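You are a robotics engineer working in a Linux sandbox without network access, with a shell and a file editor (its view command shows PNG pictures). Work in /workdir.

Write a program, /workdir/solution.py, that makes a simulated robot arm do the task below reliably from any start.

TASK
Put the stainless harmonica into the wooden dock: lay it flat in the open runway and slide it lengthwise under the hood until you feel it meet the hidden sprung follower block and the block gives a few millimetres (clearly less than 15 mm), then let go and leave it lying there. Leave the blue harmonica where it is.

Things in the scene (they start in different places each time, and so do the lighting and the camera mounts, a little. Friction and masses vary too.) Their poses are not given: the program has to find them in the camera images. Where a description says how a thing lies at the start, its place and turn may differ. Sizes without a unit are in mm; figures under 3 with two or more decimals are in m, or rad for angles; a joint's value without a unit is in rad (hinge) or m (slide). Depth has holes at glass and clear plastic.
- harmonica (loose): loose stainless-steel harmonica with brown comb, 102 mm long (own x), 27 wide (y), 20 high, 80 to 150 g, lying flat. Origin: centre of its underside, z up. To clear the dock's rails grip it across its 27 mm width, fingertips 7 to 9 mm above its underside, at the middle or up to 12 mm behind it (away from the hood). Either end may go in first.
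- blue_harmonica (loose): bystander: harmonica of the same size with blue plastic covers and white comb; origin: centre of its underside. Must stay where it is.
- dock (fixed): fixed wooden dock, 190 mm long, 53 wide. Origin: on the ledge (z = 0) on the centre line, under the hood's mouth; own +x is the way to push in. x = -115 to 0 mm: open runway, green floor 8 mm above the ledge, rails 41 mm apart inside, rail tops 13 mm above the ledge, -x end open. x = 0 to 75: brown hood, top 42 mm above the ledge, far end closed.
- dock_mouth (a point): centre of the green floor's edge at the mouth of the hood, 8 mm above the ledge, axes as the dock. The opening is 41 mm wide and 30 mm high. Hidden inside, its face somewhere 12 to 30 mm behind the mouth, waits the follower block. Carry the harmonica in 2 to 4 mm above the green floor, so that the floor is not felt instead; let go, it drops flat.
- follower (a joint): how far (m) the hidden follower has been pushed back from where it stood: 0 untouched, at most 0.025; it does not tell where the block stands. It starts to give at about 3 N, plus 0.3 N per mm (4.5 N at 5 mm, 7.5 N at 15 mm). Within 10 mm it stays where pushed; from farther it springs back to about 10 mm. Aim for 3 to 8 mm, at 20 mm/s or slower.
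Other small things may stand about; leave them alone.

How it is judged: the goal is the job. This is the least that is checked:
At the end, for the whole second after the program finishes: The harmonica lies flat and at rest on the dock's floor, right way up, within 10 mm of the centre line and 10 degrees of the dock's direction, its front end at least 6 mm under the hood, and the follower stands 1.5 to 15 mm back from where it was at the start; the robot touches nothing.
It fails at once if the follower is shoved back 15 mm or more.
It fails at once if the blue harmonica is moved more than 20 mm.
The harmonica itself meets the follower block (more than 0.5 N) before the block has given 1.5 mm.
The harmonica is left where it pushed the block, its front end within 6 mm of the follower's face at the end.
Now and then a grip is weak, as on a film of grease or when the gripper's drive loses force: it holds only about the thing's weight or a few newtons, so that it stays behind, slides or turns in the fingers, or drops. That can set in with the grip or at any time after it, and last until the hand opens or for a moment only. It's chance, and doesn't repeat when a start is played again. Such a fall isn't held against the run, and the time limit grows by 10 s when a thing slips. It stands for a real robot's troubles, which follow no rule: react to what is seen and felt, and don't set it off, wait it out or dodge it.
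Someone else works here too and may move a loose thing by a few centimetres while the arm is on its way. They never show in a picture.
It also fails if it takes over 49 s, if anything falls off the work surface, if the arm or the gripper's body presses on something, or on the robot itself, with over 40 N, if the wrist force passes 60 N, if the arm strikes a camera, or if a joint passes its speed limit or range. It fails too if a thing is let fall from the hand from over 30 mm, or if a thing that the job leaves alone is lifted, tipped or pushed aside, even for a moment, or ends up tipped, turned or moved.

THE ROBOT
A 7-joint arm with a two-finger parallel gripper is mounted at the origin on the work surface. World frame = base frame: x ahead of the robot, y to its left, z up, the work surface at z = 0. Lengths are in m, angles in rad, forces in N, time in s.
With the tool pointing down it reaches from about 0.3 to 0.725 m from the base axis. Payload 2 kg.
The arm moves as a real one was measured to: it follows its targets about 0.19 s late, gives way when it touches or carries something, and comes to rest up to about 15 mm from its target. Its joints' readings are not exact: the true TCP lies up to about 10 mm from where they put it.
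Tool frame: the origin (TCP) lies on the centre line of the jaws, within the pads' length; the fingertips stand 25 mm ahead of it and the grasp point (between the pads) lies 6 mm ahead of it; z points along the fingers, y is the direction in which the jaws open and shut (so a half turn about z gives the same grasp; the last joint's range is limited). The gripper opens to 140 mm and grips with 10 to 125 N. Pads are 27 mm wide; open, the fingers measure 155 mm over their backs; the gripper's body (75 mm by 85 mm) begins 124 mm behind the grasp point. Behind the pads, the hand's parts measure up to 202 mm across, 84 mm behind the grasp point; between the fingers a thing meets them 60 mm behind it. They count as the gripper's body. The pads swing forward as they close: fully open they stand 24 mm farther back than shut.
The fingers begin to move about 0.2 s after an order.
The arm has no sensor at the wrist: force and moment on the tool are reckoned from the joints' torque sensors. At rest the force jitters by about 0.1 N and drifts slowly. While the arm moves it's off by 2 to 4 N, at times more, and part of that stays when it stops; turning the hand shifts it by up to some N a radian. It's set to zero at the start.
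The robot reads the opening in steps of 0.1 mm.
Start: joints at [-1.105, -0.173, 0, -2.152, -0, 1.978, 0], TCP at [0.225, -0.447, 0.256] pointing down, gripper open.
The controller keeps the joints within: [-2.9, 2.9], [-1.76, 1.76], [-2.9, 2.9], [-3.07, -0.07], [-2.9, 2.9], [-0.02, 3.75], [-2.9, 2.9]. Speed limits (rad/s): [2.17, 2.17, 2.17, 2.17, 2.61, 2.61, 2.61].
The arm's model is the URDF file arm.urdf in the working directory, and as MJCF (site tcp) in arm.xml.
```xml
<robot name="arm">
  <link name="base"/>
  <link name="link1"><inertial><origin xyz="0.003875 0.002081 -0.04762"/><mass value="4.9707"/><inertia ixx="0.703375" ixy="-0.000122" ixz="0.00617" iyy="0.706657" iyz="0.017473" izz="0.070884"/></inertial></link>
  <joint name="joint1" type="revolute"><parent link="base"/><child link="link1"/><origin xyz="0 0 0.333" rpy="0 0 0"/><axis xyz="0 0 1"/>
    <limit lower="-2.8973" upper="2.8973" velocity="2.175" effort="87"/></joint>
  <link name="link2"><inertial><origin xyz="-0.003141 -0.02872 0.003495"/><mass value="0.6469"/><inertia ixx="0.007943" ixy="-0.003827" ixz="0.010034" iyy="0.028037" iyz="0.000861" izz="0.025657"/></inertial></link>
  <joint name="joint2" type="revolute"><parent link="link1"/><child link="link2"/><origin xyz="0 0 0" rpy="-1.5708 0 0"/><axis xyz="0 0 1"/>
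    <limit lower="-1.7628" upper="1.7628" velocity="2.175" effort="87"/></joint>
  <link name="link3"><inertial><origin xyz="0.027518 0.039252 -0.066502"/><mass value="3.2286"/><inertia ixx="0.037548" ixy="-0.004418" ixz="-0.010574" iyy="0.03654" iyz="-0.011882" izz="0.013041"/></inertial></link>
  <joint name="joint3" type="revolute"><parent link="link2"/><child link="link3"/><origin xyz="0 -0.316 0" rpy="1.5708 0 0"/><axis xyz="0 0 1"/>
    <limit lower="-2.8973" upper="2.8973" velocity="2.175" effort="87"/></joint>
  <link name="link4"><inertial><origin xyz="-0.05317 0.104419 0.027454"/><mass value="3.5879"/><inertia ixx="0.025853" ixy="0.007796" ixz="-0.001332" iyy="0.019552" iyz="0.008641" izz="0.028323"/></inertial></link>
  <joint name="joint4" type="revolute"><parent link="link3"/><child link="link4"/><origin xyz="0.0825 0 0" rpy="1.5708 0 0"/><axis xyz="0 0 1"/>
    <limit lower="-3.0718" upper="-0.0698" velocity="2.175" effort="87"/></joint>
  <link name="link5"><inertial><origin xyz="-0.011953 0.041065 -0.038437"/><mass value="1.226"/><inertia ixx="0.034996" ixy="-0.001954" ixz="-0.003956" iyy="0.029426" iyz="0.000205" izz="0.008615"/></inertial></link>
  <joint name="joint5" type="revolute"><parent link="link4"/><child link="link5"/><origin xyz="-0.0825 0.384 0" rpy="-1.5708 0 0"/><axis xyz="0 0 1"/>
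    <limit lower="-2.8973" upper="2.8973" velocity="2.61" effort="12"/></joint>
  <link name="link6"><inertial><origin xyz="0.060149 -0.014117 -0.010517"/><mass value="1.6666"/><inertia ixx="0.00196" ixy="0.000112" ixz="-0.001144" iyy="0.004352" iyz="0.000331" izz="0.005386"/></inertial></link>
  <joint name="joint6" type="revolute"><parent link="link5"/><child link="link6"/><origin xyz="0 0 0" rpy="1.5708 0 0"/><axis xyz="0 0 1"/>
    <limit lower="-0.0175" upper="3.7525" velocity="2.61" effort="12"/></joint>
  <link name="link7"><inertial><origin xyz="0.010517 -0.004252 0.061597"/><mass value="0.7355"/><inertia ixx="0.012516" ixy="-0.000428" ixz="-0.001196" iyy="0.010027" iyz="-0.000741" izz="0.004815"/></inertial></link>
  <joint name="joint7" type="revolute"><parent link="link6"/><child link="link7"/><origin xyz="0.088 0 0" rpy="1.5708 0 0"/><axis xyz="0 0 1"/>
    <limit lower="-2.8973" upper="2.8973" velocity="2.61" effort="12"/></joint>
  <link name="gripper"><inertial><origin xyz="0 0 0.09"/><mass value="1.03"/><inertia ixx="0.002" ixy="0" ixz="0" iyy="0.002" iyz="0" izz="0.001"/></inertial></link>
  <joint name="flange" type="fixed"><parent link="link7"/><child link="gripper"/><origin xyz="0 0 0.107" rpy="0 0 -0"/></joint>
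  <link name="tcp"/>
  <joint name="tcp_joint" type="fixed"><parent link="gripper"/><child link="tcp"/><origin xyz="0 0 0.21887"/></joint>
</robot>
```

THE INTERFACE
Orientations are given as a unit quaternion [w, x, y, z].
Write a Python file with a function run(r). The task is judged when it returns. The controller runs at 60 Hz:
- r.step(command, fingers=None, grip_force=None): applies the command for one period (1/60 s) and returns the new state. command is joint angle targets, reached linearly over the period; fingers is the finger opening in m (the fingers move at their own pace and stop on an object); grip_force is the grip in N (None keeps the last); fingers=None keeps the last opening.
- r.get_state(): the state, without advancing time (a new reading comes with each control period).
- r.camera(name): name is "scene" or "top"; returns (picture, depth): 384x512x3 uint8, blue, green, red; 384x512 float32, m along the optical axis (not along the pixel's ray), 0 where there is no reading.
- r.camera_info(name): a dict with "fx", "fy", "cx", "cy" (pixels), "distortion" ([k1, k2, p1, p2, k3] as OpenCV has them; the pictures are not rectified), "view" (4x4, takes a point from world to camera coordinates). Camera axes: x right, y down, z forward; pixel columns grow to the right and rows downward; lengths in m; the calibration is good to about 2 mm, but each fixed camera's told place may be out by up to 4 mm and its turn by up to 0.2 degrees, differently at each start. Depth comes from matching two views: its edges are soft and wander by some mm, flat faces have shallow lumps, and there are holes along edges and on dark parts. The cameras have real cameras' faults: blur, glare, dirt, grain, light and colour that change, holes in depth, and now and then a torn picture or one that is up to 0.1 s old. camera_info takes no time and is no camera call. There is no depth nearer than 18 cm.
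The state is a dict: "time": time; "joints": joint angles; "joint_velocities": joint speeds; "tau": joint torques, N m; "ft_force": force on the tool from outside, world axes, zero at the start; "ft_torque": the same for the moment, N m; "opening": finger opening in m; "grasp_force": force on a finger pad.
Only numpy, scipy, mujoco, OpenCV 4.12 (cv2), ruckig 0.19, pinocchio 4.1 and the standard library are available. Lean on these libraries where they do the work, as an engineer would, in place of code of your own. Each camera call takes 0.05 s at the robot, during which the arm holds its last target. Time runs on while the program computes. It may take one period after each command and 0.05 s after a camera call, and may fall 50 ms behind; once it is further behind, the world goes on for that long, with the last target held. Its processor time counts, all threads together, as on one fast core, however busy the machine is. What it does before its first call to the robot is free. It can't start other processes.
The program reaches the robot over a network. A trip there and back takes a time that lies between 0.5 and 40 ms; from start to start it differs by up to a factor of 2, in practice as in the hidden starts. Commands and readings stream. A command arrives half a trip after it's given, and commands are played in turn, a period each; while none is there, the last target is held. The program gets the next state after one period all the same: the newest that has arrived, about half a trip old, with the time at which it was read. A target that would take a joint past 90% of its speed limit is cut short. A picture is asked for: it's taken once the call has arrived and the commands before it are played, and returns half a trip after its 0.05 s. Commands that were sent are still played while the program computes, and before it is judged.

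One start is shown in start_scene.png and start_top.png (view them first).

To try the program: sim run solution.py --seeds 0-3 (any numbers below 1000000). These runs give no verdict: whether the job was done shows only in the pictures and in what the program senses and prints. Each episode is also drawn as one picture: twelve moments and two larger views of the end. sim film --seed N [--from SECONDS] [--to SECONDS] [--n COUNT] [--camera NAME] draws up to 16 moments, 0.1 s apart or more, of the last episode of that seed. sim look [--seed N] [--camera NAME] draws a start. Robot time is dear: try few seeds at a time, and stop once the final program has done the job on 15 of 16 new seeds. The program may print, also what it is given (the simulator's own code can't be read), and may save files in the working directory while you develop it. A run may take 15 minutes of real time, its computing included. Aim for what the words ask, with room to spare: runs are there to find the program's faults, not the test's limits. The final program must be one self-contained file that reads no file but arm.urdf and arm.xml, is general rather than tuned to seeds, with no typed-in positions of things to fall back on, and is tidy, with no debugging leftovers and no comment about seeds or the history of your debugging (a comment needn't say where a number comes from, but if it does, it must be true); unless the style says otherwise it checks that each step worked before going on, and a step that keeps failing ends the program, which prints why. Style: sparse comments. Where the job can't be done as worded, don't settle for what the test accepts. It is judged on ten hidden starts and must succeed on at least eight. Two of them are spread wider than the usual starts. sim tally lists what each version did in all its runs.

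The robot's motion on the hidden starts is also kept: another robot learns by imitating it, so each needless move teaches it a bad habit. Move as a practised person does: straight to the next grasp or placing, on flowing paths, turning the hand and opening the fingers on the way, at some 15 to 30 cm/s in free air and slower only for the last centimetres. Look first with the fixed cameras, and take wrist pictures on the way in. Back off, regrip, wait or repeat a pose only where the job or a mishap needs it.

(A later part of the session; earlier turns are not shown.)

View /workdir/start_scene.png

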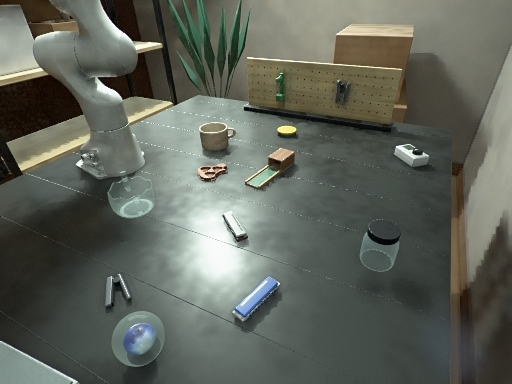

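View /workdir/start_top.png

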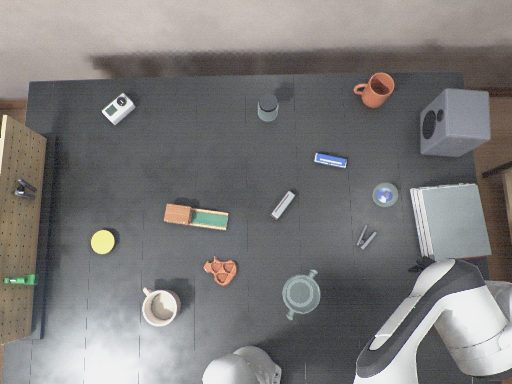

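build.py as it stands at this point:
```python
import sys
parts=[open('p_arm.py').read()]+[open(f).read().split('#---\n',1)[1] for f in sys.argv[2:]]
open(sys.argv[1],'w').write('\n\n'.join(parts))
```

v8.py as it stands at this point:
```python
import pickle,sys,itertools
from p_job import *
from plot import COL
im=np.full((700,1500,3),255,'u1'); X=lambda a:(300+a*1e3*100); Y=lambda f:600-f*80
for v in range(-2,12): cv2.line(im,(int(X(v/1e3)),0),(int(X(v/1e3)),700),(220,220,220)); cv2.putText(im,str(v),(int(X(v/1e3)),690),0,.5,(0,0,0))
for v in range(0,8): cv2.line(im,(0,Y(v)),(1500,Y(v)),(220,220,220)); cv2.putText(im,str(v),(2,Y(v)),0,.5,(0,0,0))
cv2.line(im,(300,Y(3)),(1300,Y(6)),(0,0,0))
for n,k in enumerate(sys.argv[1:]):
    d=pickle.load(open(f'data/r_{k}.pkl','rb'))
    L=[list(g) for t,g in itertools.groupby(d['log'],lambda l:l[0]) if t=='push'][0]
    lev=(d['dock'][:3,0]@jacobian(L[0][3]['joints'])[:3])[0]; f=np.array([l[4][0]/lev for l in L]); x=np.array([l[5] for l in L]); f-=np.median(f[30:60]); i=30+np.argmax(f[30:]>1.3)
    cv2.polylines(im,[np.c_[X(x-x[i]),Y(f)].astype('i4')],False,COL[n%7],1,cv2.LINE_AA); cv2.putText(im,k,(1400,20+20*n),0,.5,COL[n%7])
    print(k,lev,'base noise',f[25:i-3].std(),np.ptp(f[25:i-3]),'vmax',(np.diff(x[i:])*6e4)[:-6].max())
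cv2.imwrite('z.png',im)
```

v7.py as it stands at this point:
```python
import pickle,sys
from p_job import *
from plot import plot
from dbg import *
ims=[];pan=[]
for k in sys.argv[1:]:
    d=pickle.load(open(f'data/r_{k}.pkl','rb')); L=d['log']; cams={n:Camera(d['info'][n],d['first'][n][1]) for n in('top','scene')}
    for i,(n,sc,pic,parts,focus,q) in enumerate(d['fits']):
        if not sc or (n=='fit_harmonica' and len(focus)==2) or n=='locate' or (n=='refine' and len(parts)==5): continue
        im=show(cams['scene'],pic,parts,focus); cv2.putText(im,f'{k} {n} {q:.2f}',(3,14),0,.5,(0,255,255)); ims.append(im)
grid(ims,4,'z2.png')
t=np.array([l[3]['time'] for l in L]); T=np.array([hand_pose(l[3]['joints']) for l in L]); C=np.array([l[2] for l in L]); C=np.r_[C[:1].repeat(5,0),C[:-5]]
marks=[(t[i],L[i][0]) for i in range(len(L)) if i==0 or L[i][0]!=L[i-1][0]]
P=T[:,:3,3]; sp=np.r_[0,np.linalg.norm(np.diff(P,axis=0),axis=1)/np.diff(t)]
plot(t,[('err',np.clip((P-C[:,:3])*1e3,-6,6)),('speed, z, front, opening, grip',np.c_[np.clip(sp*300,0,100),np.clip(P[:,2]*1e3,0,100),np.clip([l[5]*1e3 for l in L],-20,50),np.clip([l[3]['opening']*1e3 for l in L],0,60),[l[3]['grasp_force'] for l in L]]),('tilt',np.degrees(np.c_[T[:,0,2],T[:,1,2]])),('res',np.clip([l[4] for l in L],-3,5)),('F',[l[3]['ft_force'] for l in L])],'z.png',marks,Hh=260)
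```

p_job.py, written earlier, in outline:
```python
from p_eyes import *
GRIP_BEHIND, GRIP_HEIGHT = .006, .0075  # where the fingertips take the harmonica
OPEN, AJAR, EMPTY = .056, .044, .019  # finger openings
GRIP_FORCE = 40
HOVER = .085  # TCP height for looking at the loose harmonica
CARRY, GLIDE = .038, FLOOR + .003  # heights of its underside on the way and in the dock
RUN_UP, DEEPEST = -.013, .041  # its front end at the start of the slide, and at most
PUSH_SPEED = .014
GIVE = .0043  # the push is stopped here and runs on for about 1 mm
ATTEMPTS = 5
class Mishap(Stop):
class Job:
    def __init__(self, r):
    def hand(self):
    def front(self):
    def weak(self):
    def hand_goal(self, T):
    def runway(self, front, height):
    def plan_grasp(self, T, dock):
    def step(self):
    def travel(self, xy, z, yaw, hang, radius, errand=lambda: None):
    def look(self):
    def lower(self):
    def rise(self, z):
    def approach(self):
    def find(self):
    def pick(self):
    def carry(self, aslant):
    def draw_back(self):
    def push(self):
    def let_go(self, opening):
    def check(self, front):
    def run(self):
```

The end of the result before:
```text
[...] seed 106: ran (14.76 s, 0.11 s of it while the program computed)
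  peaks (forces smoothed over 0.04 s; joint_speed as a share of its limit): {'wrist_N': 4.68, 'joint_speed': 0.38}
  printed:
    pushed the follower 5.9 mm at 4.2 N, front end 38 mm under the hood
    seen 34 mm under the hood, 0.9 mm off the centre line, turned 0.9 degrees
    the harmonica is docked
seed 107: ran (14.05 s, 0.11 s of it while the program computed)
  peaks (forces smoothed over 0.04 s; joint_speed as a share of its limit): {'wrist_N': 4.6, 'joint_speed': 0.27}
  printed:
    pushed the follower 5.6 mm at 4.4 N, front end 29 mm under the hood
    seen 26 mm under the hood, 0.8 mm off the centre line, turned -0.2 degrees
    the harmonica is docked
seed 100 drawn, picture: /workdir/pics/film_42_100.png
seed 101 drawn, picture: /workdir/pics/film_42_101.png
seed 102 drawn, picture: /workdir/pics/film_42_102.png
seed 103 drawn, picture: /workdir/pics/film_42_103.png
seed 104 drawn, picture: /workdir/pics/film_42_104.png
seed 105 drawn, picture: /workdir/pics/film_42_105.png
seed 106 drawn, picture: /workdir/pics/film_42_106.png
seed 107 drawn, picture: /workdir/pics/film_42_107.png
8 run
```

```bash
cd /workdir; sim film --seed 105 --from 4.3 --to 8.3 --n 12; python build.py dev.py p_vis.py p_eyes.py p_job.py p_dev.py; sim run dev.py --seeds 101-101;  sim run dev.py --seeds 105-105; ls -t pics | head -4
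```

```text
picture: /workdir/pics/part_0_105.png
seed 101: ran (13.67 s, 0.12 s of it while the program computed)
  peaks (forces smoothed over 0.04 s; joint_speed as a share of its limit): {'wrist_N': 4.74, 'joint_speed': 0.42}
  printed:
      2.70 locate [0.0005 0.0095] q=0.43
      IN_HAND dx 1.0 pitch 0.00 z -34.0 [0.5 9.5] [-4.2  9.9] q 0.82
    pushed the follower 5.6 mm at 4.4 N, front end 28 mm under the hood
      depth front 23
      SEEN front 22.3 y 1.2 z 8.0 rpy [ 0.  -0.   0.8] offset [-5.1  9.4]
    seen 22 mm under the hood, 1.2 mm off the centre line, turned 0.8 degrees
    the harmonica is docked
    id 8336 t 12.35
seed 101 drawn, picture: /workdir/pics/film_43_101.png
1 run
seed 105: ran (13.32 s, 0.07 s of it while the program computed)
  peaks (forces smoothed over 0.04 s; joint_speed as a share of its limit): {'wrist_N': 5.57, 'joint_speed': 0.46}; upsets: ['harmonica was moved 29 mm at 1.8 s']
  printed:
      IN_HAND dx -0.2 pitch -0.00 z -33.5 [-6.2  4.5] [-8.   5.8] q 0.83
    pushed the follower 5.5 mm at 4.5 N, front end 24 mm under the hood
      depth front 25
      SEEN front 22.5 y 1.1 z 8.0 rpy [ 0.  -0.   0.4] offset [-9.4  7.3]
    seen 23 mm under the hood, 1.1 mm off the centre line, turned 0.4 degrees
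    the harmonica is docked
    id 8066 t 12.0083
seed 105 drawn, picture: /workdir/pics/film_44_105.png
1 run
film_44_105.png
film_43_101.png
part_0_105.png
film_42_107.png
```

View /workdir/pics/part_0_105.png

```bash
cd /workdir; export OMP_NUM_THREADS=1 OPENBLAS_NUM_THREADS=1; python v8.py 8336 8066 8362 8130 8079 7975 8084; cp z.png z3.png; python v7.py 8336 8066
```

View /workdir/z3.png

View /workdir/z.png

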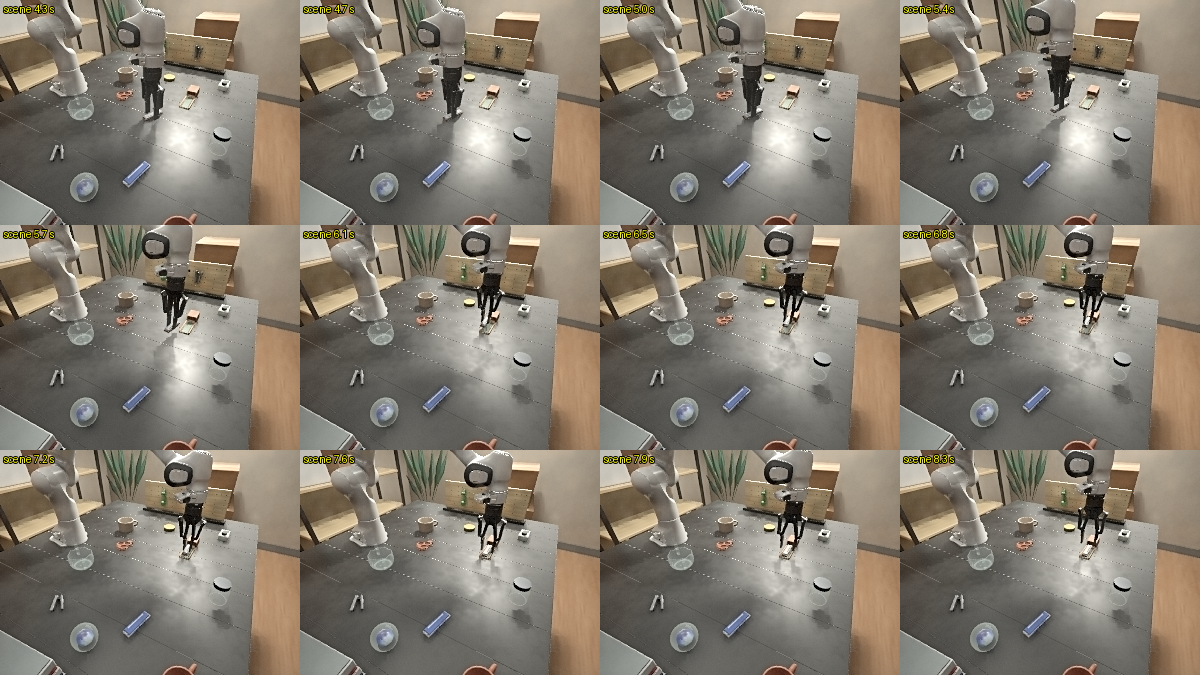

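```text
8336 0.5261673101896795 base noise 0.06939407508797742 0.34489878294067267 vmax 17.144043841705038
8066 0.6348009968847309 base noise 0.07829599986492507 0.4398775507975352 vmax 17.33652966054863
8362 0.5652623377217465 base noise 0.06528467728574744 0.38583441474160685 vmax 17.492405612556244
8130 0.6574722995509806 base noise 0.0631931469349303 0.32672563038493885 vmax 19.80552056520604
8079 0.49789827576903495 base noise 0.06112099110875246 0.34028278001713197 vmax 17.48000452616305
7975 0.5585262264771146 base noise 0.07224263912443823 0.4082489626360395 vmax 17.448164062974502
8084 0.5791201621324168 base noise 0.06760167089454916 0.3057115372819583 vmax 17.673285804198496
```

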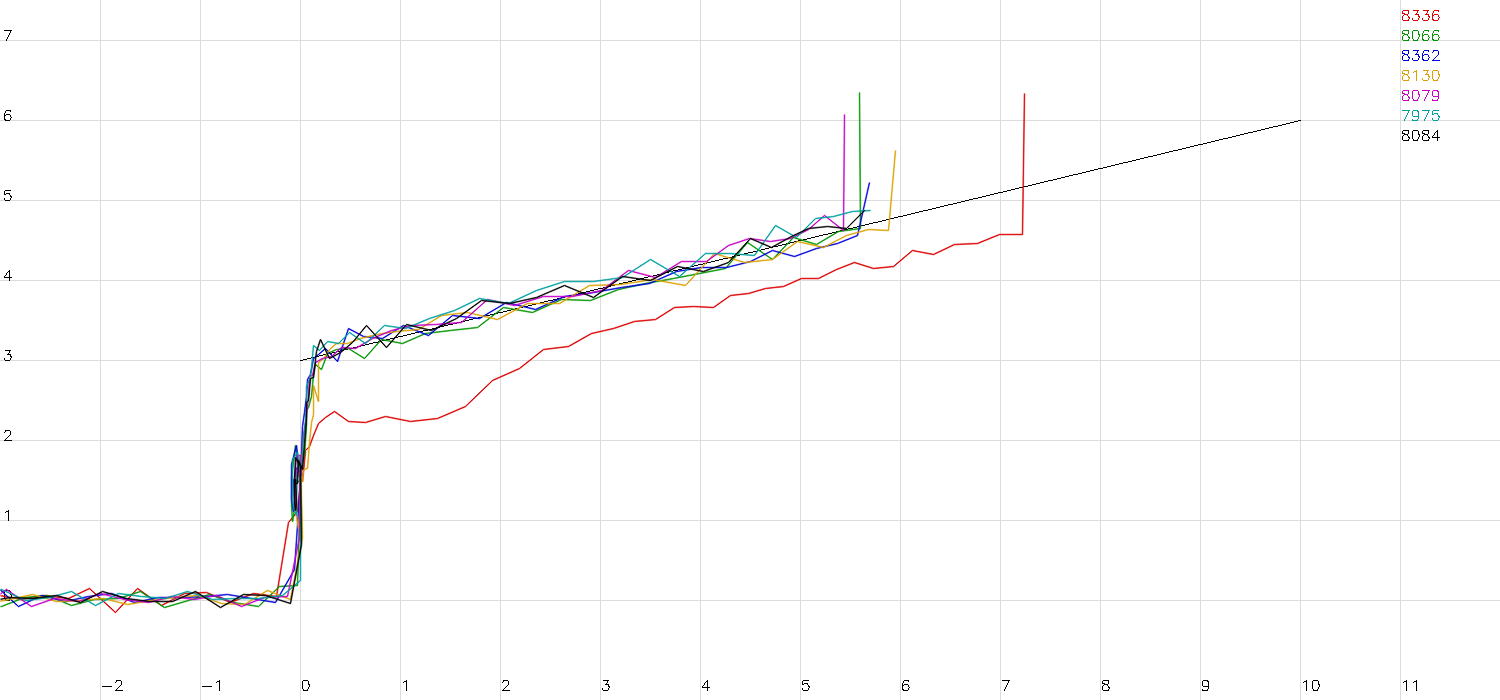

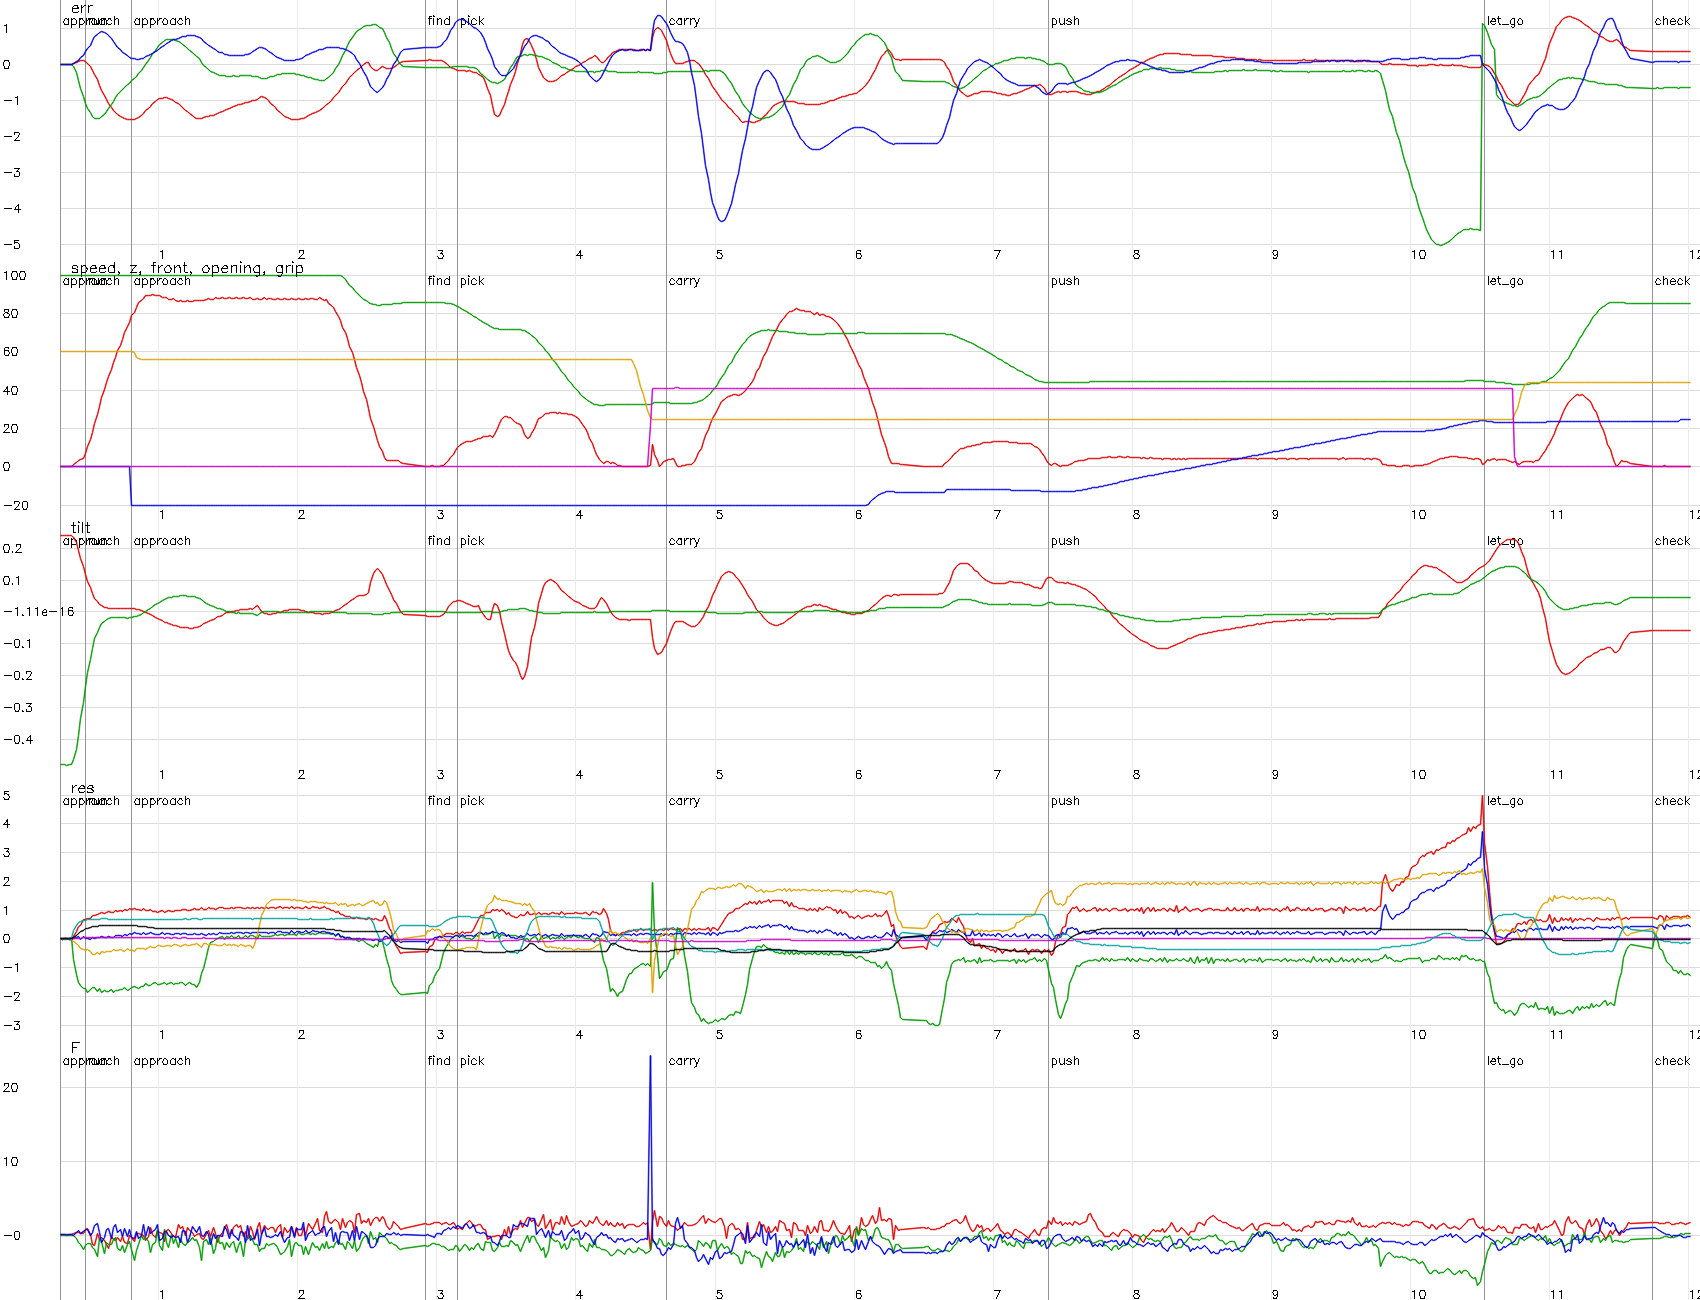

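```bash
cd /workdir; export OMP_NUM_THREADS=1 OPENBLAS_NUM_THREADS=1; python - <<'E'
import pickle
from p_job import *
d=pickle.load(open('data/r_8336.pkl','rb')); L=[l for l in d['log'] if l[0]=='push']
for l in L[-80::4]: print(round(l[5]*1e3,1),round(l[3]['grasp_force'],1),round(l[3]['opening']*1e3,1),l[4][[0,1,3]].round(2),l[3]['ft_force'].round(1),round(hand_pose(l[3]['joints'])[2,3]*1e3,1))
E
```

```bash
cd /workdir; sim run solution.py --seeds 108-115
```

```text
13.5 33.2 25.0 [ 0.88 -1.24  1.81] [-0.4  0.7 -1.8] 45.0
14.5 33.2 25.0 [ 0.9  -1.09  1.79] [ 0.   0.  -1.6] 45.1
15.4 33.2 25.0 [ 0.94 -0.99  1.8 ] [-0.3 -0.2 -1.4] 45.3
16.3 33.2 25.0 [ 0.91 -0.93  1.81] [ 0.7  0.6 -1.1] 45.4
17.3 33.2 25.0 [ 0.88 -0.76  1.71] [-0.4  0.6 -0.8] 45.5
18.2 33.2 25.0 [ 0.92 -0.64  1.58] [-1.1  0.6 -0.6] 45.5
19.1 33.2 25.0 [ 0.87 -0.66  1.63] [-0.6  0.5 -0.6] 45.4
20.0 33.2 25.0 [ 0.95 -0.64  1.68] [ 0.3 -0.6 -0.2] 45.3
20.5 33.1 25.0 [ 1.7  -0.43  1.67] [-0.2 -2.6  0. ] 45.3
20.5 33.1 25.0 [ 1.62 -0.51  1.84] [-0.  -2.8 -0.1] 45.3
20.6 33.1 25.0 [ 1.89 -0.53  1.93] [-0.3 -3.   0.3] 45.3
20.8 33.1 25.0 [ 2.11 -0.54  1.94] [ 0.3 -3.7 -0.2] 45.2
21.4 32.9 25.0 [ 2.12 -0.49  1.91] [ 0.9 -1.8 -0.2] 45.2
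22.4 42.8 24.4 [ 2.35 -0.49  1.92] [ 0.3 -2.9 -0.6] 45.3
23.4 42.8 24.4 [ 2.66 -0.45  1.92] [-0.7 -3.9 -0. ] 45.3
24.3 42.8 24.4 [ 2.84 -0.46  1.95] [-0.5 -4.7 -0.3] 45.3
25.0 42.8 24.4 [ 2.93 -0.43  1.95] [-0.7 -3.9 -0.8] 45.3
25.7 42.8 24.4 [ 3.03 -0.48  2.  ] [ 0.1 -3.5 -1.6] 45.3
26.4 42.8 24.4 [ 3.1  -0.42  1.97] [-0.3 -4.1 -2.5] 45.3
27.3 42.8 24.4 [ 3.25 -0.4   1.99] [ 0.3 -4.6 -1.2] 45.3
```

```text
seed 108: ran (13.52 s, 0.1 s of it while the program computed)
  peaks (forces smoothed over 0.04 s; joint_speed as a share of its limit): {'wrist_N': 5.7, 'joint_speed': 0.53}; upsets: ['harmonica was moved 27 mm at 1.3 s']
  printed:
    pushed the follower 5.7 mm at 4.3 N, front end 24 mm under the hood
    seen 22 mm under the hood, 0.8 mm off the centre line, turned -0.7 degrees
    the harmonica is docked
seed 109: ran (14.27 s, 0.1 s of it while the program computed)
  peaks (forces smoothed over 0.04 s; joint_speed as a share of its limit): {'wrist_N': 4.62, 'joint_speed': 0.46}
  printed:
    pushed the follower 5.5 mm at 4.2 N, front end 31 mm under the hood
    seen 28 mm under the hood, 0.3 mm off the centre line, turned 0.7 degrees
    the harmonica is docked
seed 110: ran (14.25 s, 0.07 s of it while the program computed)
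  peaks (forces smoothed over 0.04 s; joint_speed as a share of its limit): {'wrist_N': 5.03, 'joint_speed': 0.39}
  printed:
    pushed the follower 5.6 mm at 4.3 N, front end 22 mm under the hood
    seen 19 mm under the hood, 1.1 mm off the centre line, turned 0.0 degrees
    the harmonica is docked
seed 111: ran (14.62 s, 0.11 s of it while the program computed)
  peaks (forces smoothed over 0.04 s; joint_speed as a share of its limit): {'wrist_N': 4.81, 'joint_speed': 0.46}
  printed:
    pushed the follower 5.5 mm at 4.2 N, front end 33 mm under the hood
    seen 30 mm under the hood, 0.5 mm off the centre line, turned -0.3 degrees
    the harmonica is docked
seed 112: ran (12.96 s, 0.12 s of it while the program computed)
  peaks (forces smoothed over 0.04 s; joint_speed as a share of its limit): {'wrist_N': 4.79, 'joint_speed': 0.28}
  printed:
    pushed the follower 5.4 mm at 4.7 N, front end 21 mm under the hood
    seen 19 mm under the hood, 0.7 mm off the centre line, turned -0.1 degrees
    the harmonica is docked
seed 113: ran (13.06 s, 0.17 s of it while the program computed)
  peaks (forces smoothed over 0.04 s; joint_speed as a share of its limit): {'wrist_N': 7.8, 'joint_speed': 0.48}
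  printed:
    pushed the follower 5.6 mm at 4.3 N, front end 28 mm under the hood
    seen 26 mm under the hood, -0.8 mm off the centre line, turned 0.4 degrees
    the harmonica is docked
seed 114: ran (13.42 s, 0.16 s of it while the program computed)
  peaks (forces smoothed over 0.04 s; joint_speed as a share of its limit): {'wrist_N': 6.09, 'joint_speed': 0.73}
  printed:
    pushed the follower 5.6 mm at 4.3 N, front end 30 mm under the hood
    seen 29 mm under the hood, 2.4 mm off the centre line, turned -0.1 degrees
    the harmonica is docked
seed 115: ran (13.62 s, 0.17 s of it while the program computed)
  peaks (forces smoothed over 0.04 s; joint_speed as a share of its limit): {'wrist_N': 4.68, 'joint_speed': 0.32}
  printed:
    pushed the follower 5.6 mm at 4.3 N, front end 18 mm under the hood
    seen 15 mm under the hood, 1.9 mm off the centre line, turned -1.1 degrees
    the harmonica is docked
seed 108 drawn, picture: /workdir/pics/film_52_108.png
seed 109 drawn, picture: /workdir/pics/film_52_109.png
seed 110 drawn, picture: /workdir/pics/film_52_110.png
seed 111 drawn, picture: /workdir/pics/film_52_111.png
seed 112 drawn, picture: /workdir/pics/film_52_112.png
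seed 113 drawn, picture: /workdir/pics/film_52_113.png
seed 114 drawn, picture: /workdir/pics/film_52_114.png
seed 115 drawn, picture: /workdir/pics/film_52_115.png
8 run
```

View /workdir/pics/film_52_115.png

```bash
cd /workdir; python - <<'E'
import cv2,glob,numpy as np
fs=sorted(glob.glob('pics/film_42_*')+glob.glob('pics/film_52_*'))
ims=[cv2.resize(cv2.imread(f)[790:1030,800:1120],None,fx=1.4,fy=1.4,interpolation=cv2.INTER_CUBIC) for f in fs]
cv2.imwrite('ends.png',np.vstack([np.hstack(ims[i:i+4]) for i in range(0,16,4)]))
E
mkdir -p dev; mv p_*.py t[0-9].py v*.py exp*.py dev*.py ident*.py cap.py build.py plot.py dbg.py locsim.py z*.png all_*.png data dev/; rm -rf __pycache__; ls; sim tally; grep -n -i "seed\|pickle\|debug\|open(" solution.py; tail -62 solution.py
```

View /workdir/ends.png

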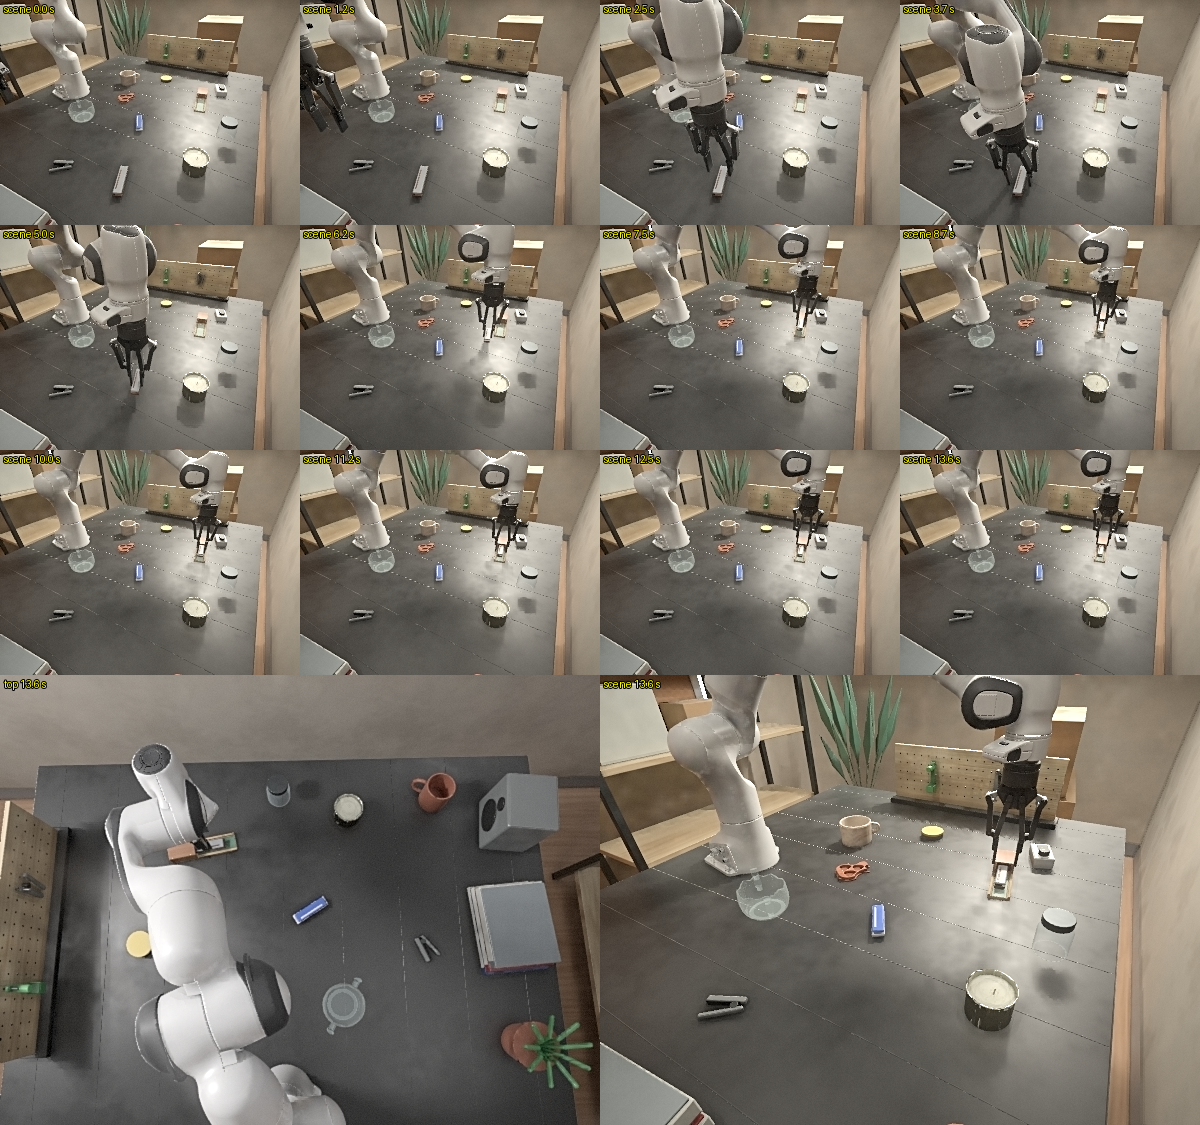

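```text
arm.urdf
arm.xml
dev
ends.png
pics
solution.py
start_scene.png
start_top.png
version 1, cap.py: 6 runs, on seeds 0-5; peak wrist force 0 N, highest fall 0 mm, largest shift of a thing to be left alone 0 mm
version 2, exp1.py: 2 runs, on seeds 3-4; peak wrist force 12 N, highest fall 0 mm, largest shift of a thing to be left alone 0 mm
version 3, exp2.py: 6 runs, on seeds 0-2,5-7; peak wrist force 7 N, highest fall 0 mm, largest shift of a thing to be left alone 0 mm
version 4, dev.py: 3 runs, on seeds 0-2; peak wrist force 8 N, highest fall 1 mm, largest shift of a thing to be left alone 0 mm
version 5, dev.py: 4 runs, on seeds 1-4; peak wrist force 6 N, highest fall 1 mm, largest shift of a thing to be left alone 0 mm
version 6, dev.py: 6 runs, on seeds 5-10; peak wrist force 6 N, highest fall 1 mm, largest shift of a thing to be left alone 0 mm
version 7, devA.py: 3 runs, on seeds 1-2,6; peak wrist force 12 N, highest fall 1 mm, largest shift of a thing to be left alone 0 mm
version 8, devB.py: 2 runs, on seeds 11-12; peak wrist force 13 N, highest fall 4 mm, largest shift of a thing to be left alone 0 mm
version 9, devC.py: 2 runs, on seeds 13-14; peak wrist force 6 N, highest fall 24 mm, largest shift of a thing to be left alone 0 mm
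version 10, solution.py as it stands: 16 runs, on seeds 100-115; peak wrist force 8 N, highest fall 1 mm, largest shift of a thing to be left alone 0 mm
version 11, dev.py: 2 runs, on seeds 101,105; peak wrist force 6 N, highest fall 0 mm, largest shift of a thing to be left alone 0 mm
        print(f"pushed the follower {1000 * (give + self.front - front):.1f} mm at {force:.1f} N, "
              f"front end {1000 * self.front:.0f} mm under the hood")
        return self.front - slide

    def let_go(self, opening):
        """Set down whatever is held, open the fingers and rise to where the harmonica can be seen."""
        arm = self.arm
        if arm.state["opening"] < EMPTY:
            arm.brake()
            arm.fingers = opening
        else:
            arm.restart()
            if arm.fingers == 0 and (self.hand @ self.grip)[2, 3] > .025:
                arm.aim(z=-self.grip[2, 3], climb=.04)
                self.strained = -15  # time for the force to ease
                with suppress(Mishap):
                    self.lower()
                arm.restart()
            arm.fingers = opening
            for _ in range(30):
                if arm.state["opening"] > .028:
                    break
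                arm.tick()
        self.rise(HOVER)

    def check(self, front):
        T = self.eyes.locate(*self.look(), self.near, .03)
        if T is None:
            print("the last picture is unclear; going by touch")
            return
        D = self.eyes.in_dock(T)
        depth = D[0, 3] + HALF_LENGTH
        print(f"seen {1000 * depth:.0f} mm under the hood, {1000 * D[1, 3]:.1f} mm off the centre line, "
              f"turned {np.degrees(heading(D)):.1f} degrees")
        if abs(D[1, 3]) > .01 or abs(heading(D)) > .17 or depth < front - .008:
            raise Mishap("the harmonica does not lie where it was pushed")

    def run(self):
        self.approach()
        for _ in range(ATTEMPTS):
            try:
                in_runway, aslant = self.pick()
                if in_runway:
                    self.draw_back()
                else:
                    self.carry(aslant)
                front = self.push()
                self.let_go(AJAR)
                self.check(front)
                return
            except Mishap as mishap:
                print(f"{self.arm.state['time']:.1f} s: {mishap}")
                self.let_go(OPEN)
        raise Stop(f"no success in {ATTEMPTS} attempts")


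def run(r):
    try:
        Job(r).run()
        print("the harmonica is docked")
    except Stop as reason:
        print(f"stopped: {reason}")
```

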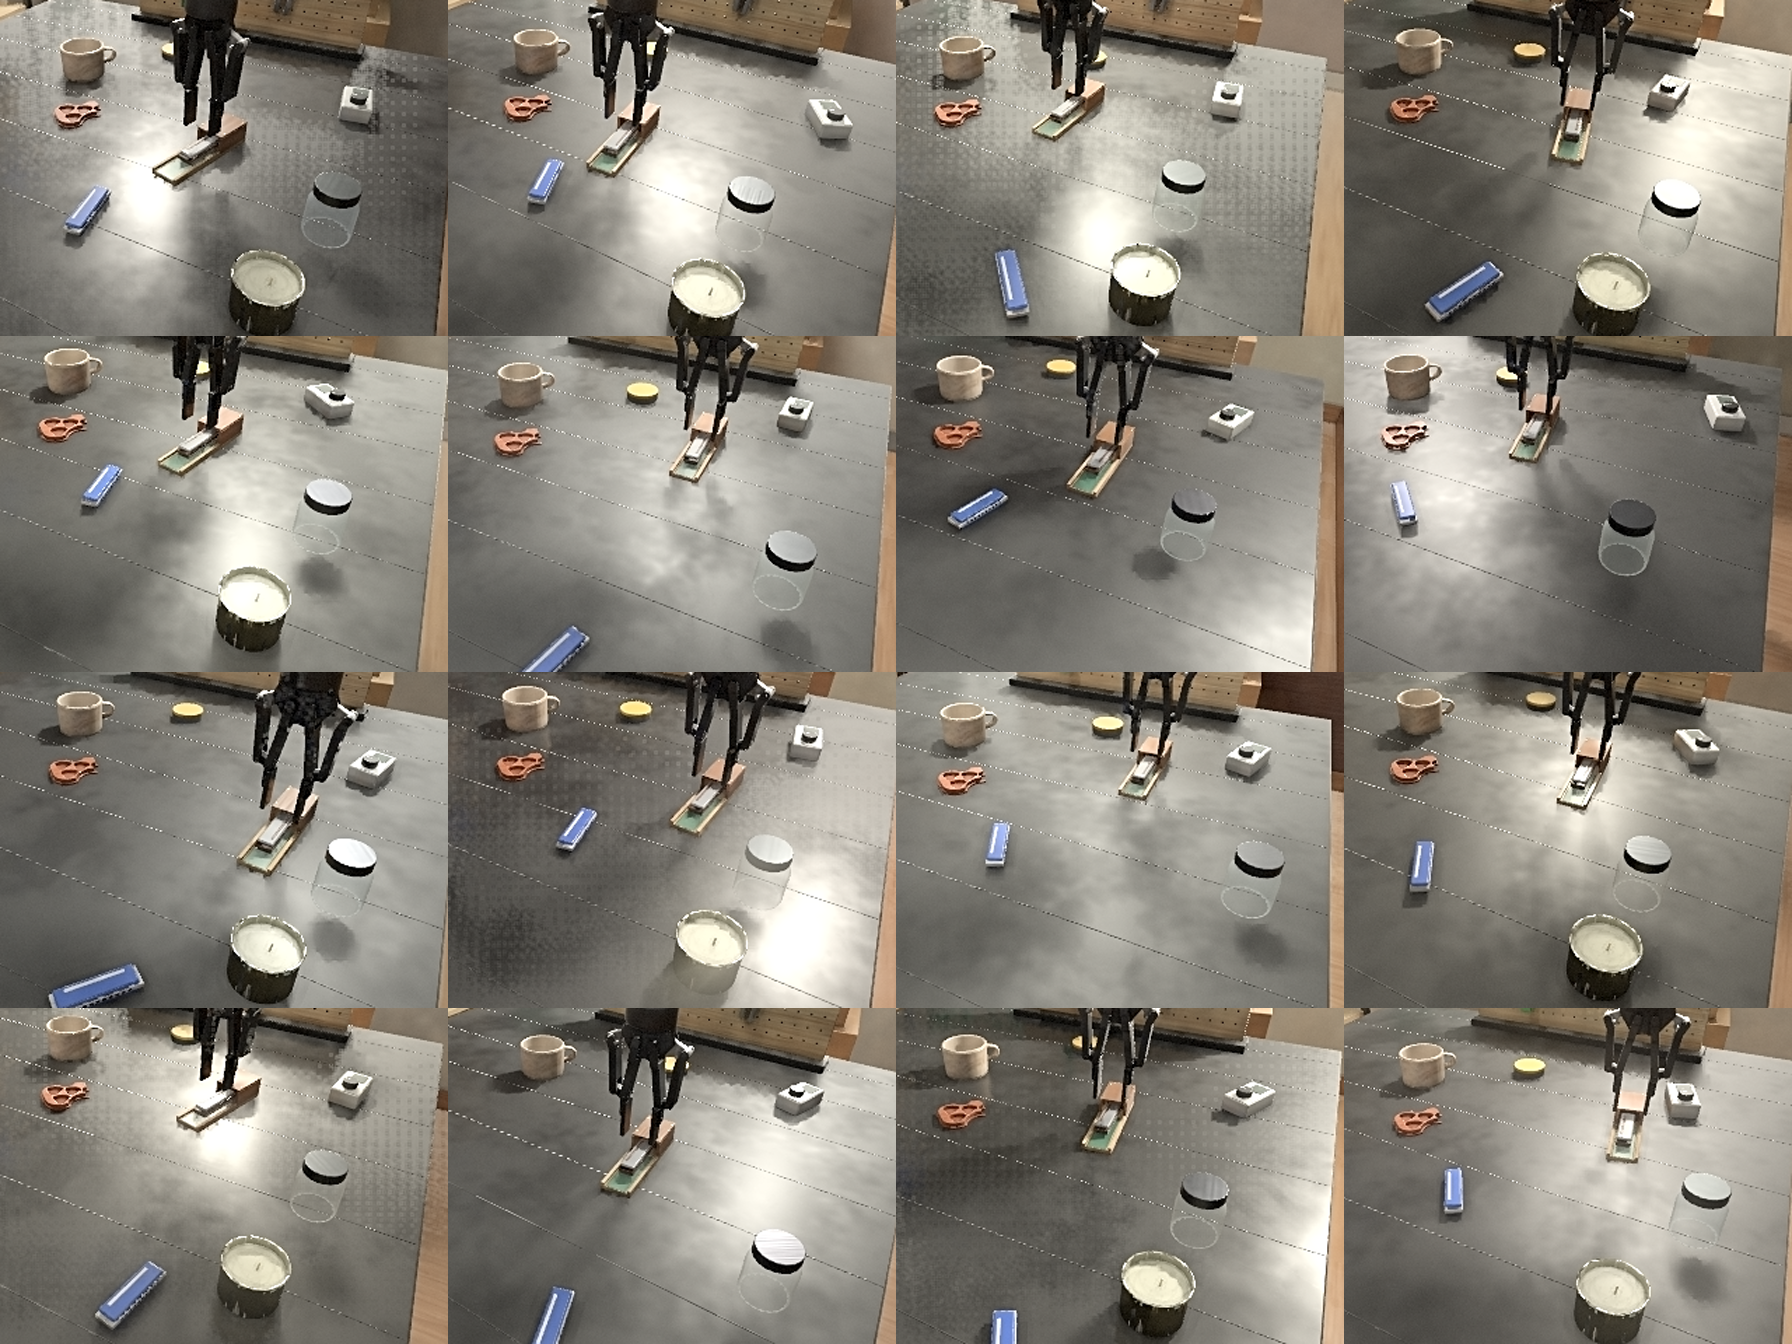

